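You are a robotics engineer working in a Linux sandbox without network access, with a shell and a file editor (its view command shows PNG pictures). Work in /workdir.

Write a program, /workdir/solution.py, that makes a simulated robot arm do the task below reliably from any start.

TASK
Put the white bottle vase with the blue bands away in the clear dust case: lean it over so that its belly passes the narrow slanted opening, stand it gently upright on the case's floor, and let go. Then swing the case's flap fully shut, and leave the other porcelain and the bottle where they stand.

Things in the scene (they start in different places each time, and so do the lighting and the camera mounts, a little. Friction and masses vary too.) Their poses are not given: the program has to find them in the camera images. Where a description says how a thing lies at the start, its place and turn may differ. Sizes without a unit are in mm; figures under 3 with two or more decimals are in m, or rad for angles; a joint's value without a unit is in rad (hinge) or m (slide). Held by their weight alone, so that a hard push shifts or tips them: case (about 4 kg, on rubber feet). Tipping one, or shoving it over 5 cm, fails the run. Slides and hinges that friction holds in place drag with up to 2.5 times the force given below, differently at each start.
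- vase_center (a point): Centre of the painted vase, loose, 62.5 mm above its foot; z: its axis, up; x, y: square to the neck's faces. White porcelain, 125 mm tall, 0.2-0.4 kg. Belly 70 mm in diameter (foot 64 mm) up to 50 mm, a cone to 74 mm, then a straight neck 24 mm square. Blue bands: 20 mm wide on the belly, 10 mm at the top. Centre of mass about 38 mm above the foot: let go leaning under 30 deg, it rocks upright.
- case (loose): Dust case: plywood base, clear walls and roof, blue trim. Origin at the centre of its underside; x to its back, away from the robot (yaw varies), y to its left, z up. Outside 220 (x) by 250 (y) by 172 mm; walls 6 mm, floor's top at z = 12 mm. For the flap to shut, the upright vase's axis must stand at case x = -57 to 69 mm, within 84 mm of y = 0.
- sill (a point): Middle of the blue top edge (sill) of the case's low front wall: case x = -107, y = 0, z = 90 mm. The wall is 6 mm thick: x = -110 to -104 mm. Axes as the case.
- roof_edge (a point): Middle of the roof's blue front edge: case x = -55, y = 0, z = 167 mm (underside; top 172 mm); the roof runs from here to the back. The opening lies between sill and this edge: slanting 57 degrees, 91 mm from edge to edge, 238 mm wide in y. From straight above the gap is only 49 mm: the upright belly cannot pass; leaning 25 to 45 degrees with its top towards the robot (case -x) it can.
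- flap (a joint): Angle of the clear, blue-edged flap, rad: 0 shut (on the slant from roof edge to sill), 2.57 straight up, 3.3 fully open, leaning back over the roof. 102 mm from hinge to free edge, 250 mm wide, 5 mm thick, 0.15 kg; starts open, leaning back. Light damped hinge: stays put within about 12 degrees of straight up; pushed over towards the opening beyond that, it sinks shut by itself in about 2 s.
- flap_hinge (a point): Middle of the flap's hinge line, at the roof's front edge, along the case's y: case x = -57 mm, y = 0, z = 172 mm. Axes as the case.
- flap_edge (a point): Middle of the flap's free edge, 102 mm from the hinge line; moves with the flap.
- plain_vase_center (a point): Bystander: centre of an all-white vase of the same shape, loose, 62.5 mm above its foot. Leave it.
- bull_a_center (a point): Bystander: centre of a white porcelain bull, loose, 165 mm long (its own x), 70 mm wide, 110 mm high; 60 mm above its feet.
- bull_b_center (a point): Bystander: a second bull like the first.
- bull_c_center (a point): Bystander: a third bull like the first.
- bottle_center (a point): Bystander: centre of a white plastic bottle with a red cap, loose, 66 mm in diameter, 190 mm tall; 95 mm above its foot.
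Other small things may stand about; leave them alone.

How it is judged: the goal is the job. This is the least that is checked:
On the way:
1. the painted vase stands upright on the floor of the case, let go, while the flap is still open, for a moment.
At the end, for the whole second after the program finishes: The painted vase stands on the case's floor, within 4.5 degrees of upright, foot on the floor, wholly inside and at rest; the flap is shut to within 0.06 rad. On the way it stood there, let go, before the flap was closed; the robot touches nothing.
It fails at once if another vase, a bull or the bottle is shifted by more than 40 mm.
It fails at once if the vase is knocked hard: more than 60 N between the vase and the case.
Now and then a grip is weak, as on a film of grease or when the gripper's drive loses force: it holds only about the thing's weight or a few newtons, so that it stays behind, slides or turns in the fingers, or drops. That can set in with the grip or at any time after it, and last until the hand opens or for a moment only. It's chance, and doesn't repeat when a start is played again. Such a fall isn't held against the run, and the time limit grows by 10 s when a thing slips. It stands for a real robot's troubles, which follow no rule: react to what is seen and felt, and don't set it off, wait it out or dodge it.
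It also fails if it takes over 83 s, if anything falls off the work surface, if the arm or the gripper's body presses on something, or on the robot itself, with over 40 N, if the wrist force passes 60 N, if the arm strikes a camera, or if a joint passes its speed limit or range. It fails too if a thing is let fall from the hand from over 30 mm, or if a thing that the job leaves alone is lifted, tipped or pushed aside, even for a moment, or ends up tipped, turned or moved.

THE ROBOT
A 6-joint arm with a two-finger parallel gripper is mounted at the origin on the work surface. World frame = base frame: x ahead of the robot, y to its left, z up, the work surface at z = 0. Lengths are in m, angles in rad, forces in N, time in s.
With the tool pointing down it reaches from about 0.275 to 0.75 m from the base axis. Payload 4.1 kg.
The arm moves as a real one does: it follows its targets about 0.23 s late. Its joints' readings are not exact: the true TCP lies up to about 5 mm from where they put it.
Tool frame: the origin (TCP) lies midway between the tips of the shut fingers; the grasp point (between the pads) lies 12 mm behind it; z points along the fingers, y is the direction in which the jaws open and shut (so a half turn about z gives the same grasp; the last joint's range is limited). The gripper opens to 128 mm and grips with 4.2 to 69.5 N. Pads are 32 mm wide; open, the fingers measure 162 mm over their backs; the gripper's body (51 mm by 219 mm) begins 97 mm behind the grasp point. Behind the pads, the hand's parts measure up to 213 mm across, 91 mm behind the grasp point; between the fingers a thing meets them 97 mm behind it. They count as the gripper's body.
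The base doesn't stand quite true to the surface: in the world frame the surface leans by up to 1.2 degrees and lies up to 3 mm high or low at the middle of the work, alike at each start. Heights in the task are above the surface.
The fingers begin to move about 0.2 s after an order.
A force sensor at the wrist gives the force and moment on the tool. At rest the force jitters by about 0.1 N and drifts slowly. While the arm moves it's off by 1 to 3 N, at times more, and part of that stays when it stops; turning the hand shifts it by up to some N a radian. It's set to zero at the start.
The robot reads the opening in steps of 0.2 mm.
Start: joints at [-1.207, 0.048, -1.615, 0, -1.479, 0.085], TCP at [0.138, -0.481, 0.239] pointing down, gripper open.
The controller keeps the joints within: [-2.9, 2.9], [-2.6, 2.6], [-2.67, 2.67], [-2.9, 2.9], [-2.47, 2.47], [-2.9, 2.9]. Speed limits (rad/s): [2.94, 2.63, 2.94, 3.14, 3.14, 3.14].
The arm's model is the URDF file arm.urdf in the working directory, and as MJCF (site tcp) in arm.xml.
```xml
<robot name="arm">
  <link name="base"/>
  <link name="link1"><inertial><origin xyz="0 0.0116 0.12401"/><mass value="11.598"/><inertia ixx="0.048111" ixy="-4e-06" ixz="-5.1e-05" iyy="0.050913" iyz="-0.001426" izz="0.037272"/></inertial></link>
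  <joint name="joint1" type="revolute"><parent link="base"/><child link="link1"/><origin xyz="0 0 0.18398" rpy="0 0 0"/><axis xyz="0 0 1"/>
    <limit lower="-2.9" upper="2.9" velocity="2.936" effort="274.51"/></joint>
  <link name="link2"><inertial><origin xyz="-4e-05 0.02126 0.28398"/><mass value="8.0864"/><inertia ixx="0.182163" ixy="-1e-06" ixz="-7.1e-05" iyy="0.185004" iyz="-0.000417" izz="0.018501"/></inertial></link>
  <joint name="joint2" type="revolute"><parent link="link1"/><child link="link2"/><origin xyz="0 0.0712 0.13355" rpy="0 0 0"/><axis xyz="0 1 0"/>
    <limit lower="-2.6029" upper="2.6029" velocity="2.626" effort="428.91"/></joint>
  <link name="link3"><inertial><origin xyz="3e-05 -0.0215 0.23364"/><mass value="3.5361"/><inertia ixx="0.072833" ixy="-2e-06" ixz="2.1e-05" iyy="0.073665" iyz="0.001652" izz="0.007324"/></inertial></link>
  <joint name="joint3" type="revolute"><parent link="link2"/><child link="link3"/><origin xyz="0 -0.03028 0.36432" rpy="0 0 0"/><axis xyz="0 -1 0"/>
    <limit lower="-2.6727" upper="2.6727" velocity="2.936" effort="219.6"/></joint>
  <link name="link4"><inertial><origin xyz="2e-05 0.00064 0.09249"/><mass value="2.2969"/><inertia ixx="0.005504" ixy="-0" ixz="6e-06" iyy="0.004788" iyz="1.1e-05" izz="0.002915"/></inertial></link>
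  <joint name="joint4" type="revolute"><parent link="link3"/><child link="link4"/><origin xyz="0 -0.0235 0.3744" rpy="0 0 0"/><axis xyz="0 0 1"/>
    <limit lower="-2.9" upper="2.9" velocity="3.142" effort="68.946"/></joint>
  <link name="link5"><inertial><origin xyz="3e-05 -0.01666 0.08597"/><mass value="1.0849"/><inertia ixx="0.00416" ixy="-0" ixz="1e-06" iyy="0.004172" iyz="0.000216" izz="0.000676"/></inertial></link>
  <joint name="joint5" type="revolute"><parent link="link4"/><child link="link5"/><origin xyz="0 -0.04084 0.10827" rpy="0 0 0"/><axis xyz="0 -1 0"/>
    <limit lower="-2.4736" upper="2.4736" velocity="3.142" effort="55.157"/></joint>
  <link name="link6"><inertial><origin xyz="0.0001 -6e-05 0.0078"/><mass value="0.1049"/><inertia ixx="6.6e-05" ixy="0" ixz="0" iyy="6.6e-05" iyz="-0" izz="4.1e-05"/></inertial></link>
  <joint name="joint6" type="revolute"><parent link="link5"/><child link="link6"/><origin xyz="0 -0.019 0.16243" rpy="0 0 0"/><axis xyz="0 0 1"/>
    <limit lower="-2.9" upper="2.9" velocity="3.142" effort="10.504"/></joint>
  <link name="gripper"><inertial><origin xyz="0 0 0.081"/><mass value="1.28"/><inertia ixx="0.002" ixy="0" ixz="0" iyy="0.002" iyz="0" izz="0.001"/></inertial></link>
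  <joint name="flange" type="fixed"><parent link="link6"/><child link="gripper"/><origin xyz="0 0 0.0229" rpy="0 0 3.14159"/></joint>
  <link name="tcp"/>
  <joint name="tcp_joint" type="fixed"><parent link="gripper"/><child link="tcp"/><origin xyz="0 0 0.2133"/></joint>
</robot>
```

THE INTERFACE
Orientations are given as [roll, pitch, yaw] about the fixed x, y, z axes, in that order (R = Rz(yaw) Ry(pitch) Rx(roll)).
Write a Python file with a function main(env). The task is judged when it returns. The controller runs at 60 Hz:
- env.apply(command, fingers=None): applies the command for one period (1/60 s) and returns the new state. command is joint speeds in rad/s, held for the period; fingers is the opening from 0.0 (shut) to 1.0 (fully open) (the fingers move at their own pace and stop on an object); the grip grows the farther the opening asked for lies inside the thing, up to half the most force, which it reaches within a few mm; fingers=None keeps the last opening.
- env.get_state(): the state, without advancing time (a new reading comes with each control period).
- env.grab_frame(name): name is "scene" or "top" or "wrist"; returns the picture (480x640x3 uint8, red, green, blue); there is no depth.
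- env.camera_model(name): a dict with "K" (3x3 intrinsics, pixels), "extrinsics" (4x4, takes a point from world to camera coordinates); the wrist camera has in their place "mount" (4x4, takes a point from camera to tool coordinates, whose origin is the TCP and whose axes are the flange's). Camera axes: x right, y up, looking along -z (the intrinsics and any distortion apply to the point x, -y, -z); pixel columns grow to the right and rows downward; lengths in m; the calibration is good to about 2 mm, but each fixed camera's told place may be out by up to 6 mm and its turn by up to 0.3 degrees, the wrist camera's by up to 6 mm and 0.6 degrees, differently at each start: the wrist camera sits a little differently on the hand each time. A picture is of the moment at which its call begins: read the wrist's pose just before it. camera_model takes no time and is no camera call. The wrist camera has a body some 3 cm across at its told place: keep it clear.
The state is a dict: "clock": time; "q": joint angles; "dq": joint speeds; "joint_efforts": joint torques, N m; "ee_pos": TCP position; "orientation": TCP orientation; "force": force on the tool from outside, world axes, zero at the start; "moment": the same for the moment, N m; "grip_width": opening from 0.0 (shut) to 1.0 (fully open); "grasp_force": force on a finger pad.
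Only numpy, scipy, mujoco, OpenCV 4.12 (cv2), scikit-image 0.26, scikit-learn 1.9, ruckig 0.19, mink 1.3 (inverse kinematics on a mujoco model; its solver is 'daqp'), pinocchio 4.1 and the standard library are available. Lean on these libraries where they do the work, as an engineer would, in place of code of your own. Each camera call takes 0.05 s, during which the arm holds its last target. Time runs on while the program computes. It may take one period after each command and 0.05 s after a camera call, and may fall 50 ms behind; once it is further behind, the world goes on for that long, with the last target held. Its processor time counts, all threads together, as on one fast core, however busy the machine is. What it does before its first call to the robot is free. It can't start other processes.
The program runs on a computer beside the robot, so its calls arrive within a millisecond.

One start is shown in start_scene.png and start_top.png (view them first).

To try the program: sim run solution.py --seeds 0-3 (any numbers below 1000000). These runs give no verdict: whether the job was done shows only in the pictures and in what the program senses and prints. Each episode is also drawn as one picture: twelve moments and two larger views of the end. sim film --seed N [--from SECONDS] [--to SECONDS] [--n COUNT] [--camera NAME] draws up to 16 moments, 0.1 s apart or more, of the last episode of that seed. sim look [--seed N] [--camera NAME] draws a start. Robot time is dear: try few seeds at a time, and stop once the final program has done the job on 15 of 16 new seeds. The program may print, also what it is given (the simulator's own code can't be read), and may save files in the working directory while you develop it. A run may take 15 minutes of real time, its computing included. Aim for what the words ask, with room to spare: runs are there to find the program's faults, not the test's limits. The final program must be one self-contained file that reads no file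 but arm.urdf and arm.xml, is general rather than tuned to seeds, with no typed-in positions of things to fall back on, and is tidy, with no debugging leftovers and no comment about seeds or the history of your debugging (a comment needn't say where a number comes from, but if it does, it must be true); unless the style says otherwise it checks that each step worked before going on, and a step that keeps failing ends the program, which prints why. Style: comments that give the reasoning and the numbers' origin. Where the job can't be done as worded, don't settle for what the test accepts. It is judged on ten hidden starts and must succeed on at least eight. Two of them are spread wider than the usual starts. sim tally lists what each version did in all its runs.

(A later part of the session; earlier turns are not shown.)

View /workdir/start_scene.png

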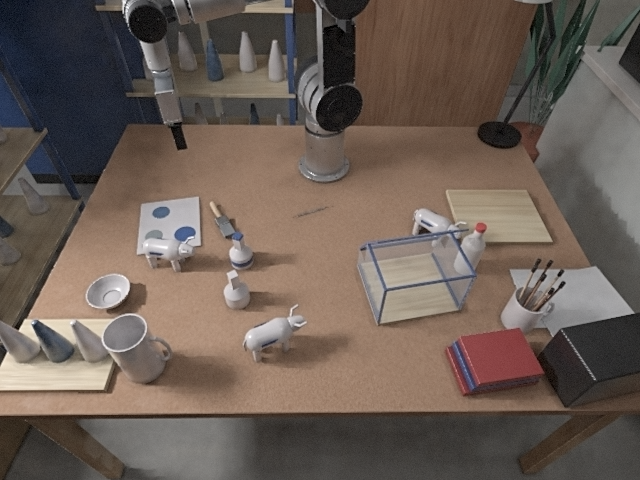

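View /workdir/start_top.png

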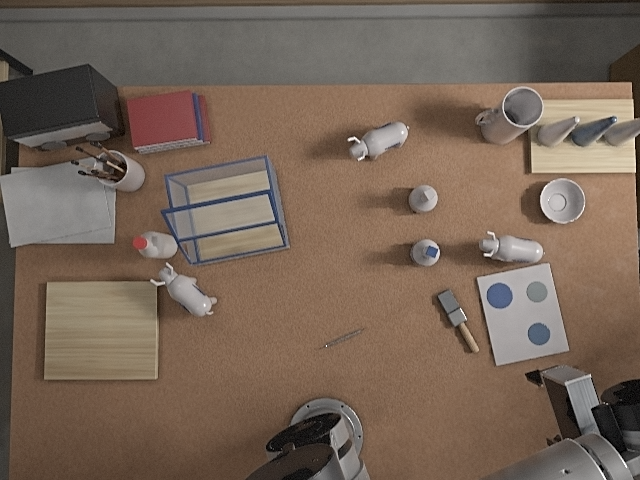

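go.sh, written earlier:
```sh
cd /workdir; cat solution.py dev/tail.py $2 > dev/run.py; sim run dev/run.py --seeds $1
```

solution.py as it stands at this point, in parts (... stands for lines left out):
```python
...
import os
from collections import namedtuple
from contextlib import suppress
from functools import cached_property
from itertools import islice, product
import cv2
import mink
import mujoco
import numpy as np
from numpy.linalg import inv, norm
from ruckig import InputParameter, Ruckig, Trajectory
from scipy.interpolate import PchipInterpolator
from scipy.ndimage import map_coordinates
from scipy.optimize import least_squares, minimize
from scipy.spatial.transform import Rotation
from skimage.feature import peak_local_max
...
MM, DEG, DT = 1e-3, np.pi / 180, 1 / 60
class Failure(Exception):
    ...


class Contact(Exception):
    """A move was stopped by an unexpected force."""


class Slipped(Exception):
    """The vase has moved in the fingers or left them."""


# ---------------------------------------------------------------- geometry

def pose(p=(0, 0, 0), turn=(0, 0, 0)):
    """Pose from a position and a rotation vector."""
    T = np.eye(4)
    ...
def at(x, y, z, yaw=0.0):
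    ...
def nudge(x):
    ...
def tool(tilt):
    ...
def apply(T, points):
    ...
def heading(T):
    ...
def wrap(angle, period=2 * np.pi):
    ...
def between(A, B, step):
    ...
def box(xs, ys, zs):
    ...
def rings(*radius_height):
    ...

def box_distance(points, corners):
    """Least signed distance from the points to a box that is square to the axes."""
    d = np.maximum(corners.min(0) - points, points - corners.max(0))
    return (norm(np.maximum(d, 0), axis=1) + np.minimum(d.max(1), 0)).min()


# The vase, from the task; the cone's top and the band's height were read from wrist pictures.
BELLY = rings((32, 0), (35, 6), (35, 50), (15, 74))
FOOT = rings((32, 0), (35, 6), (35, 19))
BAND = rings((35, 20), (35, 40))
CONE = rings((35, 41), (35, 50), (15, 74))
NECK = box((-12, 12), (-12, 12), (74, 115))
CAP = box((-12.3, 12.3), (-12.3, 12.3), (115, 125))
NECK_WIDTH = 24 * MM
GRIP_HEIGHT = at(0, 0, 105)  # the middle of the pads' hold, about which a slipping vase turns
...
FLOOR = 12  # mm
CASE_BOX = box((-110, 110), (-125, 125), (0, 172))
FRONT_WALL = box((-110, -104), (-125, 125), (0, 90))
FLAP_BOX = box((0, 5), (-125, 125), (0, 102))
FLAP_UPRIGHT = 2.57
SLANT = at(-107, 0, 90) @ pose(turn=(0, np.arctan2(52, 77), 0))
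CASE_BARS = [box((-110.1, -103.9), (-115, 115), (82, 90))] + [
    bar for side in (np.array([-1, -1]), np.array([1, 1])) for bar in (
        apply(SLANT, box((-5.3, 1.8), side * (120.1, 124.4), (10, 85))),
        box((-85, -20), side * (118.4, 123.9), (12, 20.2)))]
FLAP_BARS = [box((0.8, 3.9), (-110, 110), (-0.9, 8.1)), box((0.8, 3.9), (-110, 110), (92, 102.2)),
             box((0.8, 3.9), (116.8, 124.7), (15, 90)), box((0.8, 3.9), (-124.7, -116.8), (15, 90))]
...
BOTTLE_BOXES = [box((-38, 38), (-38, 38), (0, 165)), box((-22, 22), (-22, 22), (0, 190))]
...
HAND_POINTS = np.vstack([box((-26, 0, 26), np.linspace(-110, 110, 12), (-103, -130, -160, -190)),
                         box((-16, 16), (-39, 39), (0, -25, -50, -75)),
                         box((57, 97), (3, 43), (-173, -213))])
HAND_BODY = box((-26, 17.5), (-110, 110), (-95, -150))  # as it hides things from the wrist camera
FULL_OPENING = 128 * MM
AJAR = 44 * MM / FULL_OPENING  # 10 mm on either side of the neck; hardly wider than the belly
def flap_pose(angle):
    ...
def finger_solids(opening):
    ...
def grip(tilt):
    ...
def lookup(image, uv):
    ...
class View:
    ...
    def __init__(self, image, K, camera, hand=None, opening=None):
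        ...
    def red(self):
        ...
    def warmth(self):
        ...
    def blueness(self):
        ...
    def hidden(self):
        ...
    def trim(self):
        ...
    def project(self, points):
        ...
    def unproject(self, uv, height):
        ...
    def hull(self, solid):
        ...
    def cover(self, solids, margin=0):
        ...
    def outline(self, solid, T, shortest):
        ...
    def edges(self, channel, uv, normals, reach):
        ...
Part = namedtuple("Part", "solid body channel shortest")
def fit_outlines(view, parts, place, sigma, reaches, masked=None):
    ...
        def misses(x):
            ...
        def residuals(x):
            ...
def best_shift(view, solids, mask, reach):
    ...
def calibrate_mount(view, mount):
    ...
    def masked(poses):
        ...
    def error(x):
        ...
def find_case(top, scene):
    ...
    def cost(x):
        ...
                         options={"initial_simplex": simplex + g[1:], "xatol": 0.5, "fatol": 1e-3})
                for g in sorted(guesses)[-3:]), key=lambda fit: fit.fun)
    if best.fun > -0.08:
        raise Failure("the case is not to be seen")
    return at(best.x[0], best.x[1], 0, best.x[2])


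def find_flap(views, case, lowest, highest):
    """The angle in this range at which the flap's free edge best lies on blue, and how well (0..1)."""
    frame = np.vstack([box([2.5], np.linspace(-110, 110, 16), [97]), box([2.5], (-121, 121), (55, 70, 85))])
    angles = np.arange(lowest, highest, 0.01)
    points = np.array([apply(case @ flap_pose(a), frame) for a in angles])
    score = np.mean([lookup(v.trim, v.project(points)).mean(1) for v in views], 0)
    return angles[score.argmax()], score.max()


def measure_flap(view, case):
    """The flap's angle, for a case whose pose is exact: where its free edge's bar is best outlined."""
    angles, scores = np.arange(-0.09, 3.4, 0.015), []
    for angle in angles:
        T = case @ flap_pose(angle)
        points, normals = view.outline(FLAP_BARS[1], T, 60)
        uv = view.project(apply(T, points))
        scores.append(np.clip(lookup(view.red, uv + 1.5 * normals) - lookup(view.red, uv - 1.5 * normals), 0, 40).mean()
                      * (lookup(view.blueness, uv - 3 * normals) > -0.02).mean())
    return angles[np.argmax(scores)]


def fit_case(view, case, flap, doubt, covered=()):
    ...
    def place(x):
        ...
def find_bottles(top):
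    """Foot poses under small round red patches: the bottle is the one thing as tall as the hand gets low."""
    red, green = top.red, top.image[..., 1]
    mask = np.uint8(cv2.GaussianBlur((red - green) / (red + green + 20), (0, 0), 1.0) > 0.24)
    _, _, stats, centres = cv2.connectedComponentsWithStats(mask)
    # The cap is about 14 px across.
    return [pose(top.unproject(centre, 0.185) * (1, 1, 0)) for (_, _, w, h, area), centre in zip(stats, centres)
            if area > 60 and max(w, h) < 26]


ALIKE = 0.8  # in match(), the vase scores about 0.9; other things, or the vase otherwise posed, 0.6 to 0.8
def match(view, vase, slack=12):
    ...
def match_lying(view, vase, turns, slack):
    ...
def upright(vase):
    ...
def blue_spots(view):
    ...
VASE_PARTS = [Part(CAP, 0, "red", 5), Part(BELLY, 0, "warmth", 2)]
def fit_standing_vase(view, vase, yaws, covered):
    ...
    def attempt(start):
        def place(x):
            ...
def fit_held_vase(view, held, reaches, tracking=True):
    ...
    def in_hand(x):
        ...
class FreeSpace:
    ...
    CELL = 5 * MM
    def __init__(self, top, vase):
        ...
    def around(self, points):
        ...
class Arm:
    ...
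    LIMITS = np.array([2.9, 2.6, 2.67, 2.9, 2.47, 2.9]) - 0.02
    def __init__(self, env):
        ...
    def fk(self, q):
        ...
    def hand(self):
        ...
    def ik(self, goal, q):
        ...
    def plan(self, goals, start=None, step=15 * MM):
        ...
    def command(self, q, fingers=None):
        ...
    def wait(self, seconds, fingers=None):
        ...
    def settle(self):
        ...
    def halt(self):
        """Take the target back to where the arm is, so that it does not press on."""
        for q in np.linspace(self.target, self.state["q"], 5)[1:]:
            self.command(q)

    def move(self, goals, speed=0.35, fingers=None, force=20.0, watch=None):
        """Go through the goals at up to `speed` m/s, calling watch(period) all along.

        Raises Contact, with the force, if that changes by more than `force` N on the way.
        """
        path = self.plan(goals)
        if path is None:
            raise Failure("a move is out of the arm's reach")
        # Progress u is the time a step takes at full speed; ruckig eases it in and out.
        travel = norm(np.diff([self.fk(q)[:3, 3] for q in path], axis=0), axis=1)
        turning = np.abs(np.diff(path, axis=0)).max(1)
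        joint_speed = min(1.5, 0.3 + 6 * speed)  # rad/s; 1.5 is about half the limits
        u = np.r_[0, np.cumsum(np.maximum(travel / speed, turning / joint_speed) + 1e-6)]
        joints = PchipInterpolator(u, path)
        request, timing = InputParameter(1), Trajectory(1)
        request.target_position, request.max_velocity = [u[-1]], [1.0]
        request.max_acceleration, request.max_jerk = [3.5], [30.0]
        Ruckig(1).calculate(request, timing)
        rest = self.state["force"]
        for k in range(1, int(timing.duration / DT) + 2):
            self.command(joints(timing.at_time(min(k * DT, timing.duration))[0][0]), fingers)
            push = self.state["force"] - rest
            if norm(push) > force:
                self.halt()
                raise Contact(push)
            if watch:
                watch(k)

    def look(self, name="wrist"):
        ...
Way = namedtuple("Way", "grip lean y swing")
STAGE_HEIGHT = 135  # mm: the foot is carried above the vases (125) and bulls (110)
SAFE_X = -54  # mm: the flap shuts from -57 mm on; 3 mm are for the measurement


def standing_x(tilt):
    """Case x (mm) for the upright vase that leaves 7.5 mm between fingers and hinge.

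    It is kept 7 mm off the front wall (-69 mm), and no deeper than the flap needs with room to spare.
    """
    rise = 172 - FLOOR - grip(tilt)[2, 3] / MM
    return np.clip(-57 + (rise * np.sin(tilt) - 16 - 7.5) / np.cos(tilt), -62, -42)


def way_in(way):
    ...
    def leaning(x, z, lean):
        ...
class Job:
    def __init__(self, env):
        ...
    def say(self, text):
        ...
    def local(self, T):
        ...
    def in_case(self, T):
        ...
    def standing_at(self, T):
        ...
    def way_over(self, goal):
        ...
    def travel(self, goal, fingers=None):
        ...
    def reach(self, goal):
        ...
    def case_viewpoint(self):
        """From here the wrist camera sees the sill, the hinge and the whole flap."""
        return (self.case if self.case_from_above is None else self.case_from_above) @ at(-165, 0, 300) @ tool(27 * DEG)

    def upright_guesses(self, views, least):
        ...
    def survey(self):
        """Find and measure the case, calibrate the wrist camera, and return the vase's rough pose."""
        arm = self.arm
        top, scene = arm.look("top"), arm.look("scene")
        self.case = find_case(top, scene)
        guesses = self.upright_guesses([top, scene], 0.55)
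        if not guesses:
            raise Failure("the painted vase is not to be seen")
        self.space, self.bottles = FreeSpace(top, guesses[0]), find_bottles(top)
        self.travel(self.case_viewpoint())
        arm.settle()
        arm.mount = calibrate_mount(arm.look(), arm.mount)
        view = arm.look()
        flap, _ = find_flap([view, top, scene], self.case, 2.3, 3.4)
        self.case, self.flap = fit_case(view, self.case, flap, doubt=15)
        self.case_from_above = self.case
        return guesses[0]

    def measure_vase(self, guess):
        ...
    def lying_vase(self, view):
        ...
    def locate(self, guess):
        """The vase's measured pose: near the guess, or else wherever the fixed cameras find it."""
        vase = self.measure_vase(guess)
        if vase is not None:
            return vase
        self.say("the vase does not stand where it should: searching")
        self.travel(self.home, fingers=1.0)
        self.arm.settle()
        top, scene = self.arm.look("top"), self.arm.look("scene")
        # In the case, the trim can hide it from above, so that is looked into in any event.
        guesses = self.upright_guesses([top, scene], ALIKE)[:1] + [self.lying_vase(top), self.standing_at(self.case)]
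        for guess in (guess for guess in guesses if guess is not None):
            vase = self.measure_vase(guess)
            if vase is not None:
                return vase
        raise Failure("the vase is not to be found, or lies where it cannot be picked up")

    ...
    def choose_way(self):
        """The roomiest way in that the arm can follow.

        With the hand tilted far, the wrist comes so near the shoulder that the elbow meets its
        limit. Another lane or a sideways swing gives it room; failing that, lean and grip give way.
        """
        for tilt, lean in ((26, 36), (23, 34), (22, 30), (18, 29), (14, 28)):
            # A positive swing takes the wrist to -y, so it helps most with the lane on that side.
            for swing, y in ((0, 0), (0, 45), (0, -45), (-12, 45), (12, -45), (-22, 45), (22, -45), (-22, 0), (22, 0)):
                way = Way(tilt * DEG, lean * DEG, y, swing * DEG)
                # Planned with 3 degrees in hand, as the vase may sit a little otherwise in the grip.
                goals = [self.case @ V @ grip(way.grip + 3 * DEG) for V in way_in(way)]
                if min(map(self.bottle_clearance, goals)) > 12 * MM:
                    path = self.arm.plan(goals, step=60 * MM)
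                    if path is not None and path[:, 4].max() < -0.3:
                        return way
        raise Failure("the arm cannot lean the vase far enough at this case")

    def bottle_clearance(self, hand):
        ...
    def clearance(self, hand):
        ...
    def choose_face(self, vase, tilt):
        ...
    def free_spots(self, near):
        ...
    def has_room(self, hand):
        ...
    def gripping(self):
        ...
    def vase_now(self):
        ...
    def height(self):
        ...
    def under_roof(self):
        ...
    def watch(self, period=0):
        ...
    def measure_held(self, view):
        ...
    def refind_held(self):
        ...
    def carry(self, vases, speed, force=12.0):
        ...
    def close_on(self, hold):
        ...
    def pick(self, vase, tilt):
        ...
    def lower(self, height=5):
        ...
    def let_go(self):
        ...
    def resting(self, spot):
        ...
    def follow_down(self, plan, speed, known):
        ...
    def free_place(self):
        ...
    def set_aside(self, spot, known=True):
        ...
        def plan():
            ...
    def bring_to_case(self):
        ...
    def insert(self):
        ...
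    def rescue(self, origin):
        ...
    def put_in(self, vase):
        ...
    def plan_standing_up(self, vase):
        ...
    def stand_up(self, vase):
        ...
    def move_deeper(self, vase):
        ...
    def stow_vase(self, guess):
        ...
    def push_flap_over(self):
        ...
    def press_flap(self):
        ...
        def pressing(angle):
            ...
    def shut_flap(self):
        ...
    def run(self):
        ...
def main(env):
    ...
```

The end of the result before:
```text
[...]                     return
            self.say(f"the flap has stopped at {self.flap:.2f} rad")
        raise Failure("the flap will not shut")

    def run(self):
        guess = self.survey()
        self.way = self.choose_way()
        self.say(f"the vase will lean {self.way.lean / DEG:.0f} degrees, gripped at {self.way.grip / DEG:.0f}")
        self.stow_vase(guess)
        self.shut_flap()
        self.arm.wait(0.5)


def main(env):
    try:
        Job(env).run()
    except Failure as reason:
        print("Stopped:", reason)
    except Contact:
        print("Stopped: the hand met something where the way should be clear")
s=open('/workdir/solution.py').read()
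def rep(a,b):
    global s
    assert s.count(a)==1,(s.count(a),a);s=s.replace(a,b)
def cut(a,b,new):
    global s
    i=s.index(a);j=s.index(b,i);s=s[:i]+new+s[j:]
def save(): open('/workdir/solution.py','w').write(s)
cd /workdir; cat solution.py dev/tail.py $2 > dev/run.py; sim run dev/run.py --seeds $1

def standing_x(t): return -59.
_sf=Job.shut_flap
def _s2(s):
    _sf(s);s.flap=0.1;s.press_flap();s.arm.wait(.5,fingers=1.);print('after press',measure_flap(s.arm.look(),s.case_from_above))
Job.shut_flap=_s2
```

```bash
cd /workdir && cp solution.py dev/sol_ctx1.py && cat > /tmp/e.py <<'EOF'
exec(open('/workdir/dev/ed.py').read())
rep('''# The vase, from the task; the cone's top and the band's height were read from wrist pictures.''',
    '''# The vase, from the task; the cone's top radius and the band's height are estimates from wrist pictures.''')
rep('''def find_flap(views, case, lowest, highest):
    """The angle in this range at which the flap's free edge best lies on blue, and how well (0..1)."""''',
'''def find_flap(views, case):
    """The open flap's rough angle: where its frame best lies on blue."""''')
rep('angles = np.arange(lowest, highest, 0.01)','angles = np.arange(2.3, 3.4, 0.01)')
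rep('return angles[score.argmax()], score.max()','return angles[score.argmax()]')
rep('flap, _ = find_flap([view, top, scene], self.case, 2.3, 3.4)','flap = find_flap([view, top, scene], self.case)')
rep('''    """Foot poses under small round red patches: the bottle is the one thing as tall as the hand gets low."""''',
'''    """Foot poses under small round red patches. Only the bottle is tall enough to be in the hand's way."""''')
rep('''        scores.append(np.clip(lookup(view.red, uv + 1.5 * normals) - lookup(view.red, uv - 1.5 * normals), 0, 40).mean()
                      * (lookup(view.blueness, uv - 3 * normals) > -0.02).mean())
''','''        contrast = lookup(view.red, uv + 1.5 * normals) - lookup(view.red, uv - 1.5 * normals)
        scores.append(np.clip(contrast, 0, 40).mean() * (lookup(view.blueness, uv - 3 * normals) > -0.02).mean())
''')
rep('''        for q in np.linspace(self.target, self.state["q"], 5)[1:]:
''','''        periods = max(4, int(np.abs(self.state["q"] - self.target).max() / (2.0 * DT)) + 1)  # 2 rad/s at most
        for q in np.linspace(self.target, self.state["q"], periods + 1)[1:]:
''')
rep('Raises Contact, with the force, if that changes by more than `force` N on the way.','Raises Contact if the wrist force changes by more than `force` N on the way.')
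rep('''            push = self.state["force"] - rest
            if norm(push) > force:
                self.halt()
                raise Contact(push)
''','''            if norm(self.state["force"] - rest) > force:
                self.halt()
                raise Contact
''')
rep('''    It is kept 7 mm off the front wall (-69 mm), and no deeper than the flap needs with room to spare.''',
'''    The belly would touch the front wall at -69 mm, so -62 is the least; -42 clears the flap by 15 mm.''')
rep('''    """The vase has moved in the fingers or left them."""''','''    """The vase is not where it should be: it has moved in the fingers, or left them."""''')
rep('''        return (self.case if self.case_from_above is None else self.case_from_above) @ at(-165, 0, 300) @ tool(27 * DEG)
''','''        case = self.case if self.case_from_above is None else self.case_from_above
        return case @ at(-165, 0, 300) @ tool(27 * DEG)
''')
rep('''        guesses = self.upright_guesses([top, scene], ALIKE)[:1] + [self.lying_vase(top), self.standing_at(self.case)]
''','''        guesses = self.upright_guesses([top, scene], ALIKE)[:1]
        guesses += [self.lying_vase(top), self.standing_at(self.case)]
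''')
rep('''            for swing, y in ((0, 0), (0, 45), (0, -45), (-12, 45), (12, -45), (-22, 45), (22, -45), (-22, 0), (22, 0)):
''','''            for swing, y in ((0, 0), (0, 45), (0, -45), (-12, 45), (12, -45),
                             (-22, 45), (22, -45), (-22, 0), (22, 0)):
''')
save()
EOF
python /tmp/e.py; awk 'length>120{print FILENAME":"FNR": "length}' solution.py; grep -n "find_flap\|Contact" dev/*.py | grep -v "run.py\|sol_ctx" | head; OPENBLAS_NUM_THREADS=1 python dev/mock.py 0 10 | tail -5; python -m pyflakes solution.py
```

```bash
cd /workdir && bash dev/go.sh 5 dev/inj2.py
```

```text
dev/a.py:20:a.mount=M;w=a.look();fl=find_flap([w,top,scene],J.case,2.3,3.4);print(fl)
dev/show.py:14:    elif name=='find_flap': txt=np.array(r)
dev/show.py:15:    if '-q' not in sys.argv or name!='fit_held_vase': print(i,f"{st['clock']:.1f}",name,txt,met if name!='find_flap' else '',f'{t*1e3:.0f}ms')
dev/tail.py:23:for _n in ('calibrate_mount','fit_case','fit_standing_vase','fit_held_vase','find_case','find_flap'): _wrap(_n)
Counter({'ok': 10, (26, 36): 10, 'aside': 0})
```

```text
seed 5: ran (51.47 s, 0.53 s of it while the program computed)
  peaks (forces smoothed over 0.04 s; joint_speed as a share of its limit): {'wrist_N': 14.1, 'joint_speed': 0.53}
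  printed:
      3.5 s  the vase will lean 36 degrees, gripped at 26
     35.8 s  the vase stands in the case at x = -43, y = 1 mm
     42.5 s  the flap is shut (-0.01 rad)
    after press -0.015
    rec 14
seed 5 drawn, picture: /workdir/pics/film_26_5.png
1 run
```

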